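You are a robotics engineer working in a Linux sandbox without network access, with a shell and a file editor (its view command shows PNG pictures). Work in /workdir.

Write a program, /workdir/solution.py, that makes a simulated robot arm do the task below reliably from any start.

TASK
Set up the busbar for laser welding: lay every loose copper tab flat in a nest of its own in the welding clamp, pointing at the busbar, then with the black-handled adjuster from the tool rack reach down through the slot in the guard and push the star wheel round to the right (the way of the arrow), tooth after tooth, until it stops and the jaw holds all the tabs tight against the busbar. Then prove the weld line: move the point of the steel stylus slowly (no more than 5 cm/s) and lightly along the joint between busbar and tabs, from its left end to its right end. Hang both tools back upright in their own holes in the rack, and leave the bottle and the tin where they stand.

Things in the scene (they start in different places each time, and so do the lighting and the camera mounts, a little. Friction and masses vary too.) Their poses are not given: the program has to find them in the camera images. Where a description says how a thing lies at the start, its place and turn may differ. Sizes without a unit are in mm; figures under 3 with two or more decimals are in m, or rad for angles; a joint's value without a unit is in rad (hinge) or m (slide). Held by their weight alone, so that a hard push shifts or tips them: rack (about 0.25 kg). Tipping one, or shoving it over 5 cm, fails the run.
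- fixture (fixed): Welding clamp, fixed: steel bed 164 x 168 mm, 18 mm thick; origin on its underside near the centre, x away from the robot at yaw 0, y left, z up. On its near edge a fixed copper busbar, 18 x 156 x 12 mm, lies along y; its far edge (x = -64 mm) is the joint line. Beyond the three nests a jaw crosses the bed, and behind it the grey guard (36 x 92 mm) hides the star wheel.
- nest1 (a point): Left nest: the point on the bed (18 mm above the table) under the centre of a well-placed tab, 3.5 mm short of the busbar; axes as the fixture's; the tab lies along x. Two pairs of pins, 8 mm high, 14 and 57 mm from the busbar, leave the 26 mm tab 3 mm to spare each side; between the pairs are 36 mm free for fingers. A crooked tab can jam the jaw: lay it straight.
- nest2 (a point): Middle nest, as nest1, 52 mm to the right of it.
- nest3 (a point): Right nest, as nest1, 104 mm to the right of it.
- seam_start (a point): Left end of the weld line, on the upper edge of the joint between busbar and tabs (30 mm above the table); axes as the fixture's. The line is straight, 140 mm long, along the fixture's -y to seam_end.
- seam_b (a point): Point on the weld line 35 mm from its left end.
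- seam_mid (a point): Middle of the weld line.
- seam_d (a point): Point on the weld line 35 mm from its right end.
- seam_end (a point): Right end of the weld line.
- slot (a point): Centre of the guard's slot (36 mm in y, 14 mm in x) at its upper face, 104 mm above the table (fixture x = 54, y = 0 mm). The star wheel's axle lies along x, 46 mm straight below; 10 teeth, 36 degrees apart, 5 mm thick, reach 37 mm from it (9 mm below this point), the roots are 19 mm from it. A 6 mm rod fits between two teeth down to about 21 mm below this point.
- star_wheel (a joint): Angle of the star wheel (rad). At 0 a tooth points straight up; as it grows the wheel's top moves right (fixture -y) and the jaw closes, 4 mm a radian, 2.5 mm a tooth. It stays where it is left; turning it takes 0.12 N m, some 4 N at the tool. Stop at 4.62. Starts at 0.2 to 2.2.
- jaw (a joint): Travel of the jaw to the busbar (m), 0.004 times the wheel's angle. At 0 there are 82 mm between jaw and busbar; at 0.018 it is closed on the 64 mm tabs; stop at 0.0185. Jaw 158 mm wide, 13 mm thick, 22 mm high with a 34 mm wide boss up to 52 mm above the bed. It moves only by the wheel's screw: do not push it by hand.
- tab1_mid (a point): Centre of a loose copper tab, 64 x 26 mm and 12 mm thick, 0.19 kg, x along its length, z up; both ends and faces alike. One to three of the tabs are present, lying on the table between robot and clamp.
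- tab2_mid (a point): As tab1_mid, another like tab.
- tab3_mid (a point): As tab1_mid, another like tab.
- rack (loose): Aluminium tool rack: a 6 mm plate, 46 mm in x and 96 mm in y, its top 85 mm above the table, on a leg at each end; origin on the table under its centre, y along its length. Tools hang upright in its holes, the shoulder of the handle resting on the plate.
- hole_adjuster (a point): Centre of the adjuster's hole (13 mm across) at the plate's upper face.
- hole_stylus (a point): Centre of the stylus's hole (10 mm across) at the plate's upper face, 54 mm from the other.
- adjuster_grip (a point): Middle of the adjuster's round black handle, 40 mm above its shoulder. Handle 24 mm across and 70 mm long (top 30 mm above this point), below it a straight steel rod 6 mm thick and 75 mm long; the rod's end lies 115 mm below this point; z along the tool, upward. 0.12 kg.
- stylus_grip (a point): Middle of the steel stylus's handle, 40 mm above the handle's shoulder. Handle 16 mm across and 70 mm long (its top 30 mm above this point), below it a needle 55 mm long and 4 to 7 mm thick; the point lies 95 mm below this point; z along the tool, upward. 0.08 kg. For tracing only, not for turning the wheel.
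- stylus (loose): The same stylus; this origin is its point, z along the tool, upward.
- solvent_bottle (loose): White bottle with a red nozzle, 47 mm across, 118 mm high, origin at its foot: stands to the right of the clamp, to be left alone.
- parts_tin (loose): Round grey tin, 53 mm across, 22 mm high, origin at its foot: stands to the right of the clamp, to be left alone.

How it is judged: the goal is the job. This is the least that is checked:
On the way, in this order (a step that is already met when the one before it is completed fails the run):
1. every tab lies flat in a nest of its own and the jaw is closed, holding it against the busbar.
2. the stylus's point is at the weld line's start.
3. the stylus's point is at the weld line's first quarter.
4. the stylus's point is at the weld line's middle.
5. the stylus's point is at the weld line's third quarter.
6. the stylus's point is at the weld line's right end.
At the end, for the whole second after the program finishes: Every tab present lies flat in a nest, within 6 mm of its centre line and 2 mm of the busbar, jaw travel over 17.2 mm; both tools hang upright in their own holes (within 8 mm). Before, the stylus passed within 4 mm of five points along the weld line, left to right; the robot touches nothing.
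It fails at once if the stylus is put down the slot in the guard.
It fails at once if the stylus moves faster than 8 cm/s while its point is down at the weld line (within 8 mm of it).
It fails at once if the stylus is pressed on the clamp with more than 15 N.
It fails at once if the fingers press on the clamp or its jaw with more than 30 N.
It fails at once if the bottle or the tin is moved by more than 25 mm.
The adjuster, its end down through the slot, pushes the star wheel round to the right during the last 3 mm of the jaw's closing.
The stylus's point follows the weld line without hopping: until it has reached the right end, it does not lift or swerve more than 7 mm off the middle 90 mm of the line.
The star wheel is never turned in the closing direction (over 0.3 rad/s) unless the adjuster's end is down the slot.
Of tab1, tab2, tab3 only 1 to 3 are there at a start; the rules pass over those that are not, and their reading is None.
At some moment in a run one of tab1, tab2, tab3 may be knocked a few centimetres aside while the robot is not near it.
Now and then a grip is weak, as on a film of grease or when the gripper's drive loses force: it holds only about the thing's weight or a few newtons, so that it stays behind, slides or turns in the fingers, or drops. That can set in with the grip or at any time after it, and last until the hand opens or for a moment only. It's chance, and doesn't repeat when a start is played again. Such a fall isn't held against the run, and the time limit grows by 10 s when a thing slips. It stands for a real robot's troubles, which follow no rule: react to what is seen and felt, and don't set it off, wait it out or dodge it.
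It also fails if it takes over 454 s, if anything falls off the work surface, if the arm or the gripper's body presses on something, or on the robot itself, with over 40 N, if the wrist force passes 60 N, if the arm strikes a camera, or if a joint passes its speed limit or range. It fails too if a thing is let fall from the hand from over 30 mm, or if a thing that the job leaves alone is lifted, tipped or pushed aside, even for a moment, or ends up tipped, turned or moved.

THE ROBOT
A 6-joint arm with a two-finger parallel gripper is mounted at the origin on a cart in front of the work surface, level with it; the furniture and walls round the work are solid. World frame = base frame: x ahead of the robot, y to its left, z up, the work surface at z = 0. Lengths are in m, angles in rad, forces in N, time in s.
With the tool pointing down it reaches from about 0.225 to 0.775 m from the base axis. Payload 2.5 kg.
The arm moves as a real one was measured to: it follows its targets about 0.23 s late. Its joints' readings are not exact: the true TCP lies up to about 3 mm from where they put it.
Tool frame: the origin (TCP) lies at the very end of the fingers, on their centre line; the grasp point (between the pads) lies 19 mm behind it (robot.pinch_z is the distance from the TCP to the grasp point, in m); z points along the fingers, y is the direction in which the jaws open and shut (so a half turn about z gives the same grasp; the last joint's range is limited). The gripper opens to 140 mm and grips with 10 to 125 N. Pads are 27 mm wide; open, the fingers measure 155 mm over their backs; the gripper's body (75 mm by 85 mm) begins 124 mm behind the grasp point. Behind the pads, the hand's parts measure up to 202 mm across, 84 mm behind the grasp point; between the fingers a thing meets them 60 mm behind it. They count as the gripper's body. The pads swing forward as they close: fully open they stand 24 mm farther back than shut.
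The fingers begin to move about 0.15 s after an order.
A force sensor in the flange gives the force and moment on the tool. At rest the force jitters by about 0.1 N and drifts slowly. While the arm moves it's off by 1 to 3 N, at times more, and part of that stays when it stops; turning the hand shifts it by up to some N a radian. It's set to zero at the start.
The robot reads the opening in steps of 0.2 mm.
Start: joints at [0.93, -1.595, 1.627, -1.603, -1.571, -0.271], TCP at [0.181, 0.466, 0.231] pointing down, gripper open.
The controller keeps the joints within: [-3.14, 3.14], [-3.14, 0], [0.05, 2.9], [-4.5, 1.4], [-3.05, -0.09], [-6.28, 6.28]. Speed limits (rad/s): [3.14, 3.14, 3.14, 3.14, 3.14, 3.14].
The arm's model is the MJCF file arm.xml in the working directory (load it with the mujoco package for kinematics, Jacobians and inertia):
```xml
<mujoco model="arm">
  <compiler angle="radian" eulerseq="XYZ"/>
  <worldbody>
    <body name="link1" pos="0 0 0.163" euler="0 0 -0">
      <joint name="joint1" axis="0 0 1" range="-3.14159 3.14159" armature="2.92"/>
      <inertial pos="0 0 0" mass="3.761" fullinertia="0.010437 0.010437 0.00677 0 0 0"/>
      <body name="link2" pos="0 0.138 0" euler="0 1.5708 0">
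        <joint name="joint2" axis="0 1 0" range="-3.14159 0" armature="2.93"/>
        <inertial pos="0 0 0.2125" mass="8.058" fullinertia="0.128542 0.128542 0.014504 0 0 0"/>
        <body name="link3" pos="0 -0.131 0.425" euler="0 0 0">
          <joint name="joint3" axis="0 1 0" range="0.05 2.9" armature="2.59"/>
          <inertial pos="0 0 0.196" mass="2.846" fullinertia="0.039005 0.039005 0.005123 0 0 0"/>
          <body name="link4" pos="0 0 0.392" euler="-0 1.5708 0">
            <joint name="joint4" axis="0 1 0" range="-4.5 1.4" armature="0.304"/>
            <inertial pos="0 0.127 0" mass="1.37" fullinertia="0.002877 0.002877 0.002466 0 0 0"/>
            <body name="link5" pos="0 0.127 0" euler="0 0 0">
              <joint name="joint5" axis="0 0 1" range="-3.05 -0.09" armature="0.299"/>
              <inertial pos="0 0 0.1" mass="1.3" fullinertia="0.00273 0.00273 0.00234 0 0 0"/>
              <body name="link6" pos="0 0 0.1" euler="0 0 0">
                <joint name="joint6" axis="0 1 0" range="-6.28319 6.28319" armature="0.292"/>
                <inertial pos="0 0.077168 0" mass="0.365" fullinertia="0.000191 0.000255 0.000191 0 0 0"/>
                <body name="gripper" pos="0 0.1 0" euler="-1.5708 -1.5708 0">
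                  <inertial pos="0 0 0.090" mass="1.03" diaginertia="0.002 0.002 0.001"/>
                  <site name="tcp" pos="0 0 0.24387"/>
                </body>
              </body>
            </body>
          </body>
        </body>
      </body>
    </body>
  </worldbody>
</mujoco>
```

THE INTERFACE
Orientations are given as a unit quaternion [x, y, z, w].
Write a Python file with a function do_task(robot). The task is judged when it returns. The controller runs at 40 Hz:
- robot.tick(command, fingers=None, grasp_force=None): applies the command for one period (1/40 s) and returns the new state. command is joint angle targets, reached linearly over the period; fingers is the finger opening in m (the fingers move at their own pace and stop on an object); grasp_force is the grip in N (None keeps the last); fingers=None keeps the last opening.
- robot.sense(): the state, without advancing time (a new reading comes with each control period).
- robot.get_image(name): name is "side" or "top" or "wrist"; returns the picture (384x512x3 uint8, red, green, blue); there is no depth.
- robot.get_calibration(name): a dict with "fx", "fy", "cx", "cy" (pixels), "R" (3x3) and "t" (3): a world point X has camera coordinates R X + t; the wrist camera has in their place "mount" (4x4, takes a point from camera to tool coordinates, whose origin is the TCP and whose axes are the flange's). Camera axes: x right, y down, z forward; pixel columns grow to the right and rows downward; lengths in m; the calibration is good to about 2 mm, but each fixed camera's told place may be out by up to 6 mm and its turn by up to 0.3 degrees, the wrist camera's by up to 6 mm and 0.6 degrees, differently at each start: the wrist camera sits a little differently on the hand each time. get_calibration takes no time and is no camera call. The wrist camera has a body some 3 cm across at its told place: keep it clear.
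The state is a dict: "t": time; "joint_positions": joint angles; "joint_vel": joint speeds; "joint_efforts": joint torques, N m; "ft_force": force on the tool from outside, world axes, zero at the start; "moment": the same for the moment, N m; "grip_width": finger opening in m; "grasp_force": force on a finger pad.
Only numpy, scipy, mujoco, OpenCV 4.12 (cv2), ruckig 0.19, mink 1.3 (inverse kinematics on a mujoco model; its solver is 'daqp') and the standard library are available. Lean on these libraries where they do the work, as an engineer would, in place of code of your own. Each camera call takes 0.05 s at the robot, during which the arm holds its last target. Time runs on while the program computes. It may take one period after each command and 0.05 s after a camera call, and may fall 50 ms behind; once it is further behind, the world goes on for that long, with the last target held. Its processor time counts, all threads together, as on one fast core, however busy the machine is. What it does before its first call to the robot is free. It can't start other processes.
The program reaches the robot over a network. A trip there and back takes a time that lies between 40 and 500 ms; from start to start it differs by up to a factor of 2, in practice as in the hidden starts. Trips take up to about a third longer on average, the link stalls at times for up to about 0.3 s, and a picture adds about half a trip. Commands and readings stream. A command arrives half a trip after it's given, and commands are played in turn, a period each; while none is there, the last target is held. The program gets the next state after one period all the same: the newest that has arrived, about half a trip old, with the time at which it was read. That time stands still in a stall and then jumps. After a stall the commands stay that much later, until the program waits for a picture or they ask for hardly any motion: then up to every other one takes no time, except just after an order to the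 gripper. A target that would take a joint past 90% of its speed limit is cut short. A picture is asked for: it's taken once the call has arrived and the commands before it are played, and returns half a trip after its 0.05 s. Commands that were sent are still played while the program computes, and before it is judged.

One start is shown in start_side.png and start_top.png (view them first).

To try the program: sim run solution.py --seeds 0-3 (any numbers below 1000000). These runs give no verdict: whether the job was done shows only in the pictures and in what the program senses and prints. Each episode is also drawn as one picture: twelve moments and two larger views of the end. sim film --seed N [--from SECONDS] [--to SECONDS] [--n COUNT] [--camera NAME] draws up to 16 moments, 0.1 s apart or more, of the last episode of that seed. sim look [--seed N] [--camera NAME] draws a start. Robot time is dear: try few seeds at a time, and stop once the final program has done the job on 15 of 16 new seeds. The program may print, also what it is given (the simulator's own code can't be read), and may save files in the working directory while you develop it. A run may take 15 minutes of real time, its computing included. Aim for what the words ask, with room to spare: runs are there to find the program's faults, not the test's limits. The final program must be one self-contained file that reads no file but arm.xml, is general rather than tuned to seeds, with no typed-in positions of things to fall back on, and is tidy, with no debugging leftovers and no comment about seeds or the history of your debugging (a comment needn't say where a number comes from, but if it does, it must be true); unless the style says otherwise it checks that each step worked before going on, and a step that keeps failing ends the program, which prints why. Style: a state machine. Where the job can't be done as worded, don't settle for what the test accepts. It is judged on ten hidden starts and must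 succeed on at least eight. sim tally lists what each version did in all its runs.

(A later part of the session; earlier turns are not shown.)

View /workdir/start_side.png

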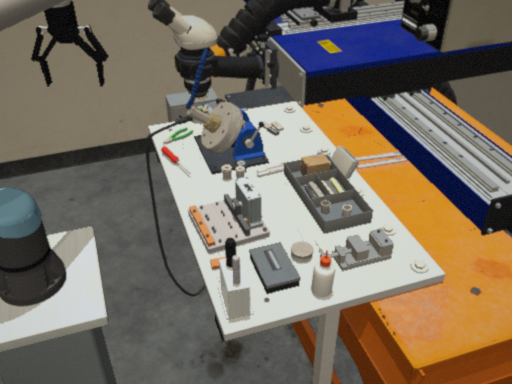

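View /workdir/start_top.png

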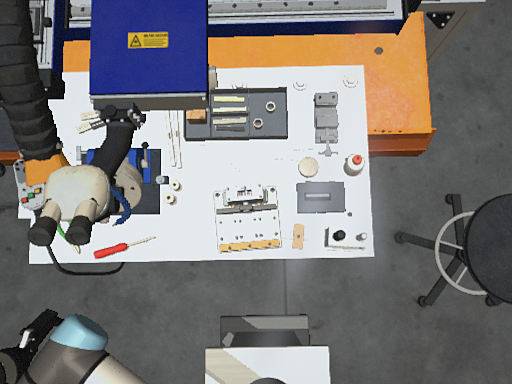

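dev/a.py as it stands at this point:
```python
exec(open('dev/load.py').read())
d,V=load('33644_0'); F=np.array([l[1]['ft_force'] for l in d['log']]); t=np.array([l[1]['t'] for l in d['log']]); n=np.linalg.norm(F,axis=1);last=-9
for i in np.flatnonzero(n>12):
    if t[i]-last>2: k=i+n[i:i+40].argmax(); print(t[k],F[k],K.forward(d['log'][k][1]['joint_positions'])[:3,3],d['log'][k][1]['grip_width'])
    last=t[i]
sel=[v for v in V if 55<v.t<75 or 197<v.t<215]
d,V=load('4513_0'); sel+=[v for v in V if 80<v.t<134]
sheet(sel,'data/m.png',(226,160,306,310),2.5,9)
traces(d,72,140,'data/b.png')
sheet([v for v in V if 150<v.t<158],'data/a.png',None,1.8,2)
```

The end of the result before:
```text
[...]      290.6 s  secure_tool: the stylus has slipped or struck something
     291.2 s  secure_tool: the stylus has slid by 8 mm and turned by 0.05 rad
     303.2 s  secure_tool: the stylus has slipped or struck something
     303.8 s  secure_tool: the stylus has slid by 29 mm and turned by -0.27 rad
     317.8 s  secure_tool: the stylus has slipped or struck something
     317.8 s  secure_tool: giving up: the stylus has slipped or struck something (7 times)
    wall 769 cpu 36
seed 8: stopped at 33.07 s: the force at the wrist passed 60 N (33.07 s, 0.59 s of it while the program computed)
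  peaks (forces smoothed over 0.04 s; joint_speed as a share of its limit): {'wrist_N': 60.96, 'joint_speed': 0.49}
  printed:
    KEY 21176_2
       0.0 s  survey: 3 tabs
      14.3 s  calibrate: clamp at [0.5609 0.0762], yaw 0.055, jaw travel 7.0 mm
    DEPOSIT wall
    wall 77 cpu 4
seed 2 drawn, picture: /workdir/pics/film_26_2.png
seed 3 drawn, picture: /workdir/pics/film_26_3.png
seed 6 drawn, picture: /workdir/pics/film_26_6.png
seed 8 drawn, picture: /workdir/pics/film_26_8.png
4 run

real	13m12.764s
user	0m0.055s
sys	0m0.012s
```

```bash
cd /workdir; cat > dev/a.py <<'E'
exec(open('dev/load.py').read())
def peaks(d):
  F=np.array([l[1]['ft_force'] for l in d['log']]); t=np.array([l[1]['t'] for l in d['log']]); n=np.linalg.norm(F,axis=1);last=-9
  for i in np.flatnonzero(n>12):
    if t[i]-last>2: k=i+n[i:i+40].argmax(); print('  ',t[k],F[k],K.forward(d['log'][k][1]['joint_positions'])[:3,3],d['log'][k][1]['grip_width'])
    last=t[i]
sel=[]
for key in ('33644_1','23970_2','21176_2','4513_1'):
    d,V=load(key); print(key,K.forward(d['log'][-1][0])[:3,3],d['log'][-1][1]['grip_width']); peaks(d)
    if key=='33644_1': sel=[v for v in V if v.t>33]
    if key=='23970_2': s2=V[-3:]
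sheet(sel,'data/m.png',(156,50,356,250),1.6,6)
sheet(s2+[v for v in V if 233<v.t<250][:6],'data/a.png',(106,40,406,300),2,3)
E
sed -n '2,6p' dev/a.py >> dev/load.py; python3 dev/a.py; sim film --seed 3 --from 62 --to 70 --n 6 --camera side
```

View /workdir/data/m.png

View /workdir/data/a.png

View /workdir/pics/film_26_3.png

```text
33644_1 [0.43   0.1    0.0105] 0.08003199999999999
   43.4833 [-7.1773  4.1562 14.2618] [0.4398 0.194  0.003 ] 0.024888
23970_2 [ 0.4763 -0.0773  0.0617] 0.034404
   68.2917 [-11.3932   2.6053  43.5604] [ 0.4757 -0.0777  0.024 ] 0.031964
21176_2 [0.44  0.265 0.005] 0.025131999999999998
   32.8833 [-2.0814  2.1532 41.2175] [0.4416 0.2654 0.0144] 0.025131999999999998
4513_1 [ 0.4353 -0.2119  0.204 ] 0.016592
   32.4667 [-10.8707  -2.2827  28.8715] [0.5323 0.0772 0.0291] 0.024399999999999998
   81.725 [-4.9551 -1.3718 16.0849] [0.6097 0.0125 0.1847] 0.024644
picture: /workdir/pics/part_5_3.png
```

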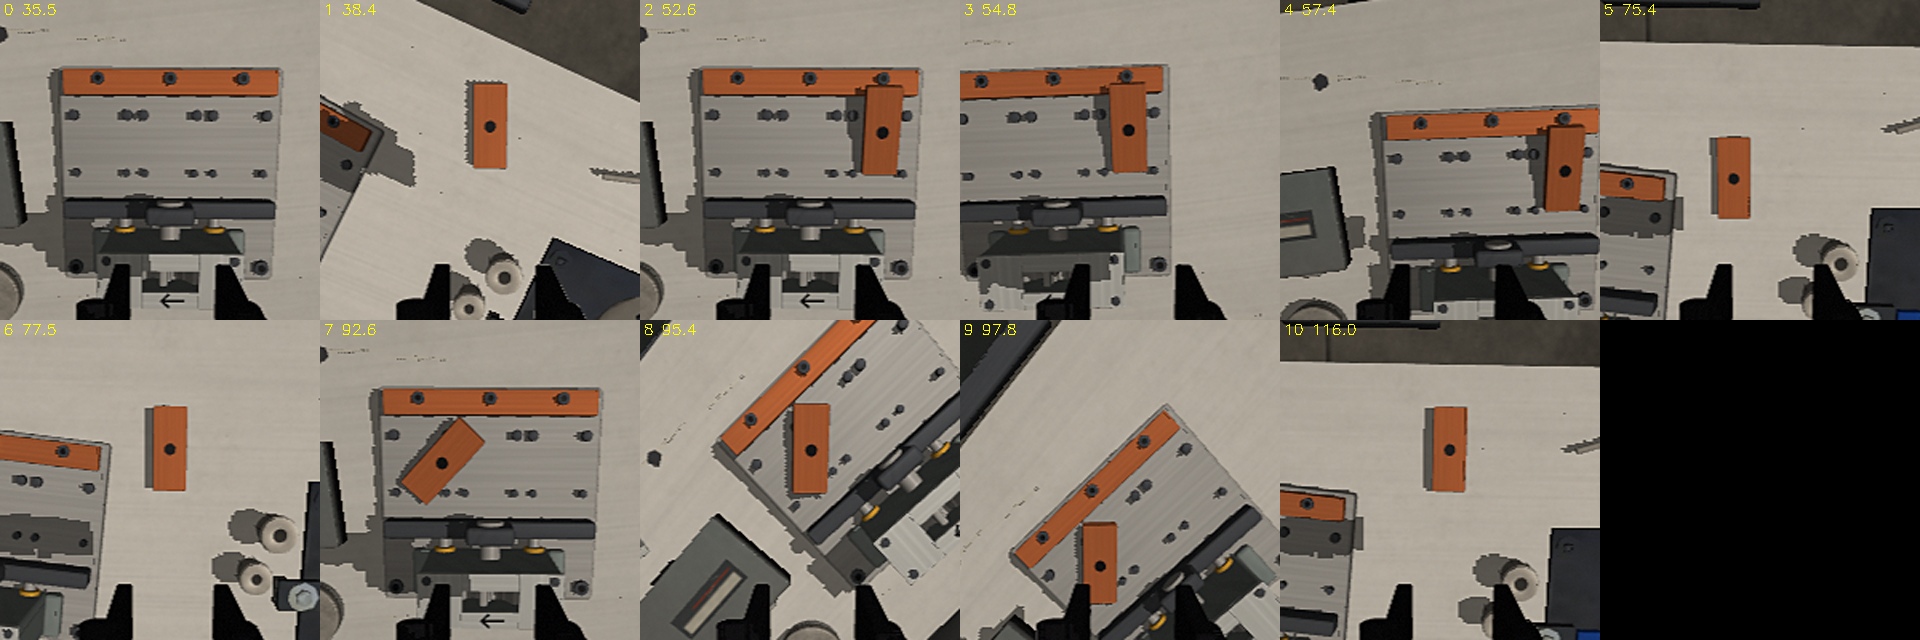

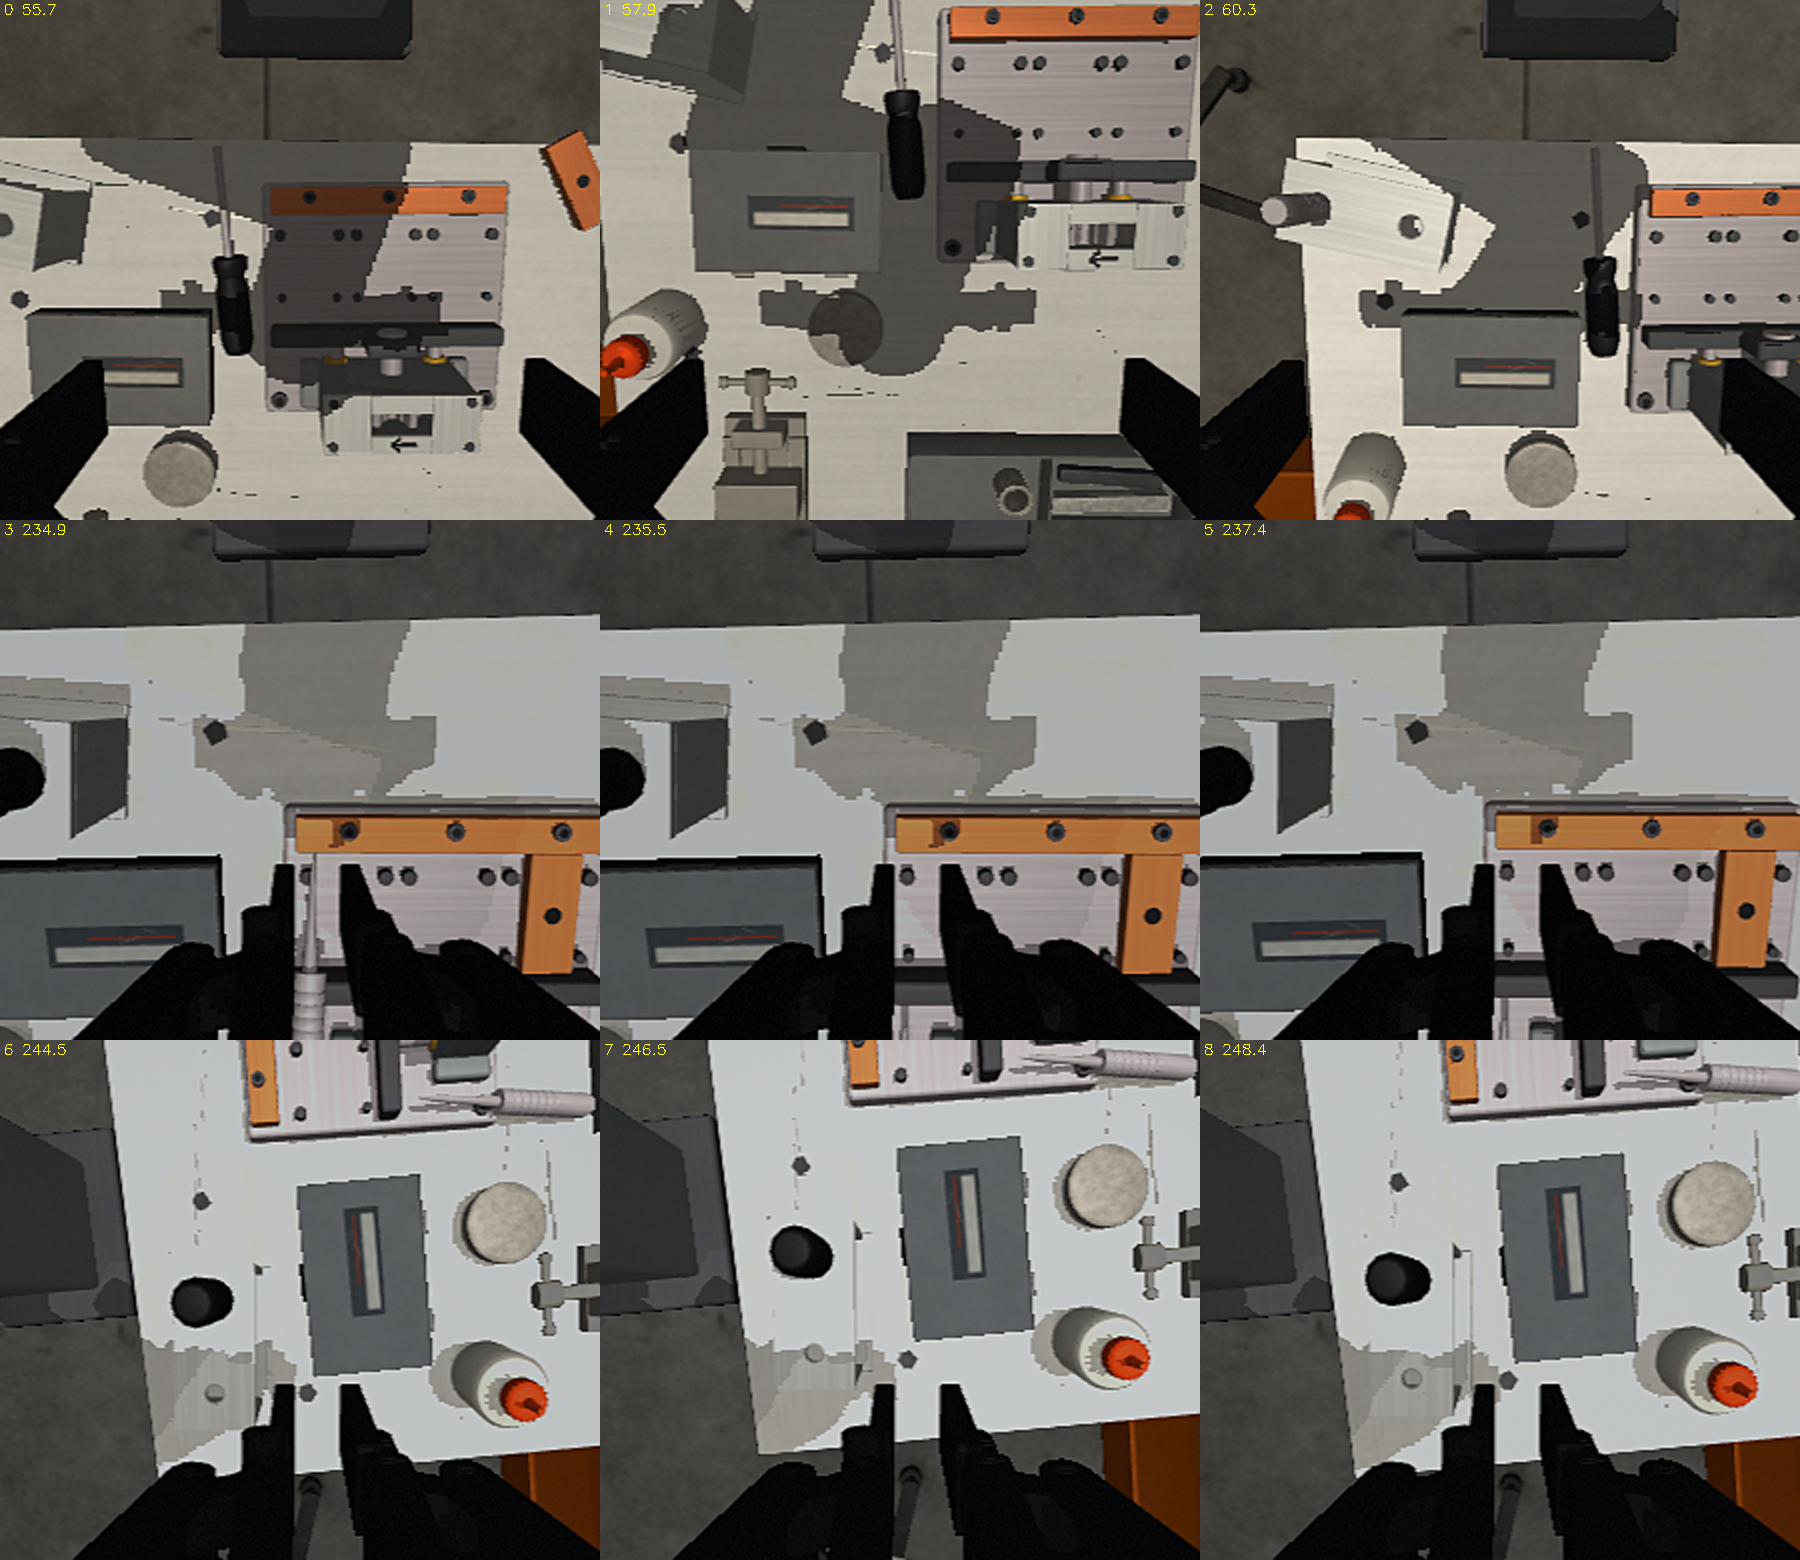

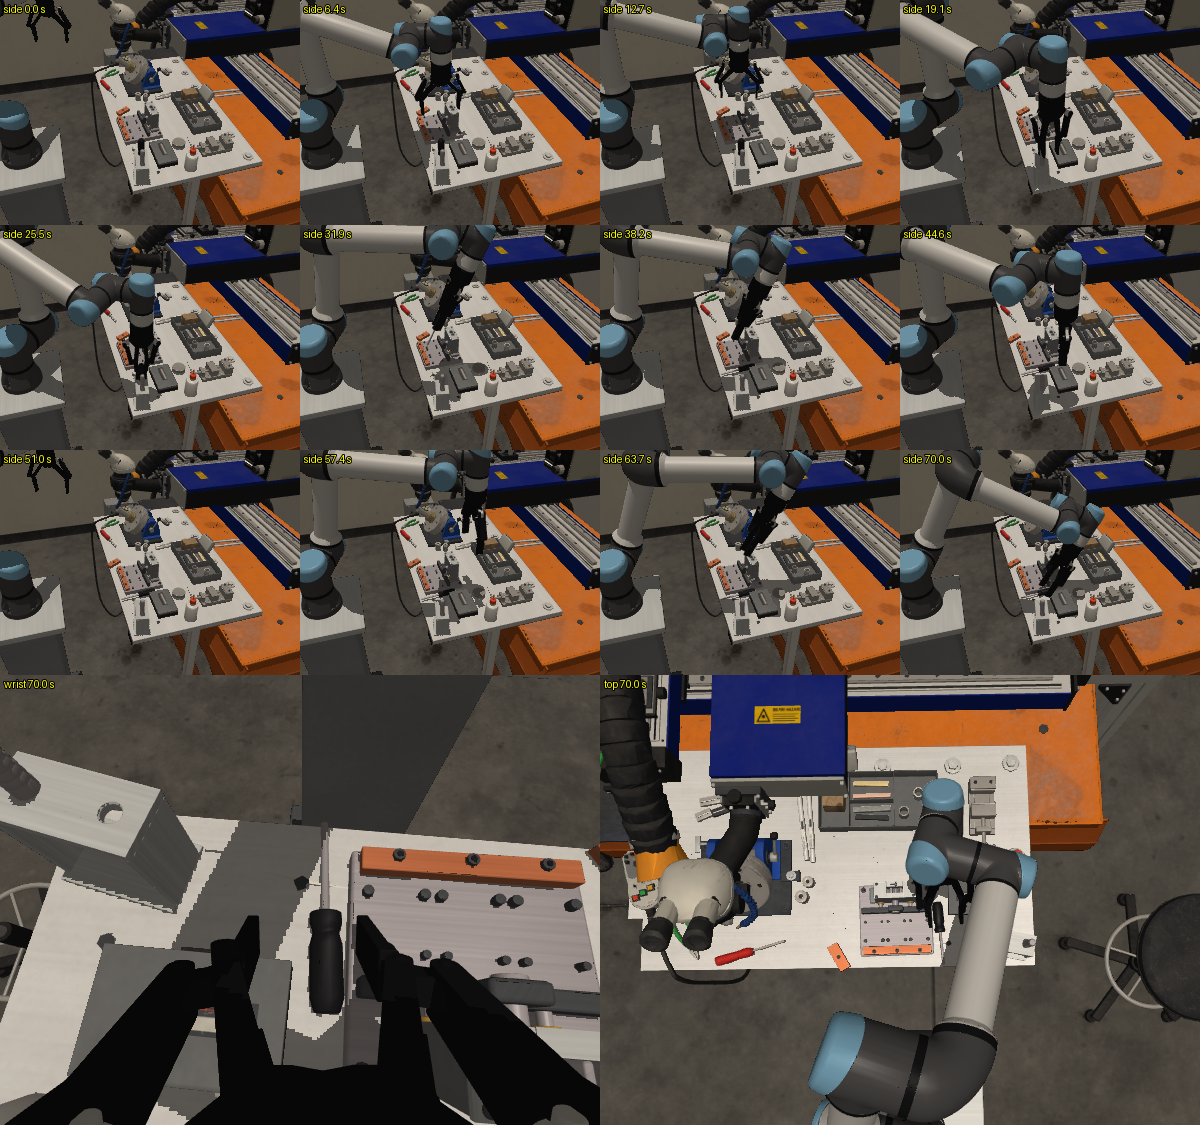

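```bash
cd /workdir; cat > dev/a.py <<'E'
exec(open('dev/load.py').read())
d,V=load('4513_1'); traces(d,19,35,'data/b.png'); sheet([v for v in V if 15<v.t<37],'data/m.png',(156,50,356,300),2.2,4)
print([K.forward(l[0])[2,3].round(4) for l in d['log'] if 24<l[1]['t']<27][::10])
E
python3 dev/a.py
```

View /workdir/data/m.png

View /workdir/data/b.png

```text
[np.float64(0.008), np.float64(0.008), np.float64(0.008), np.float64(0.008), np.float64(0.008), np.float64(0.0091), np.float64(0.0103), np.float64(0.0279), np.float64(0.0522), np.float64(0.058), np.float64(0.058), np.float64(0.058)]
```

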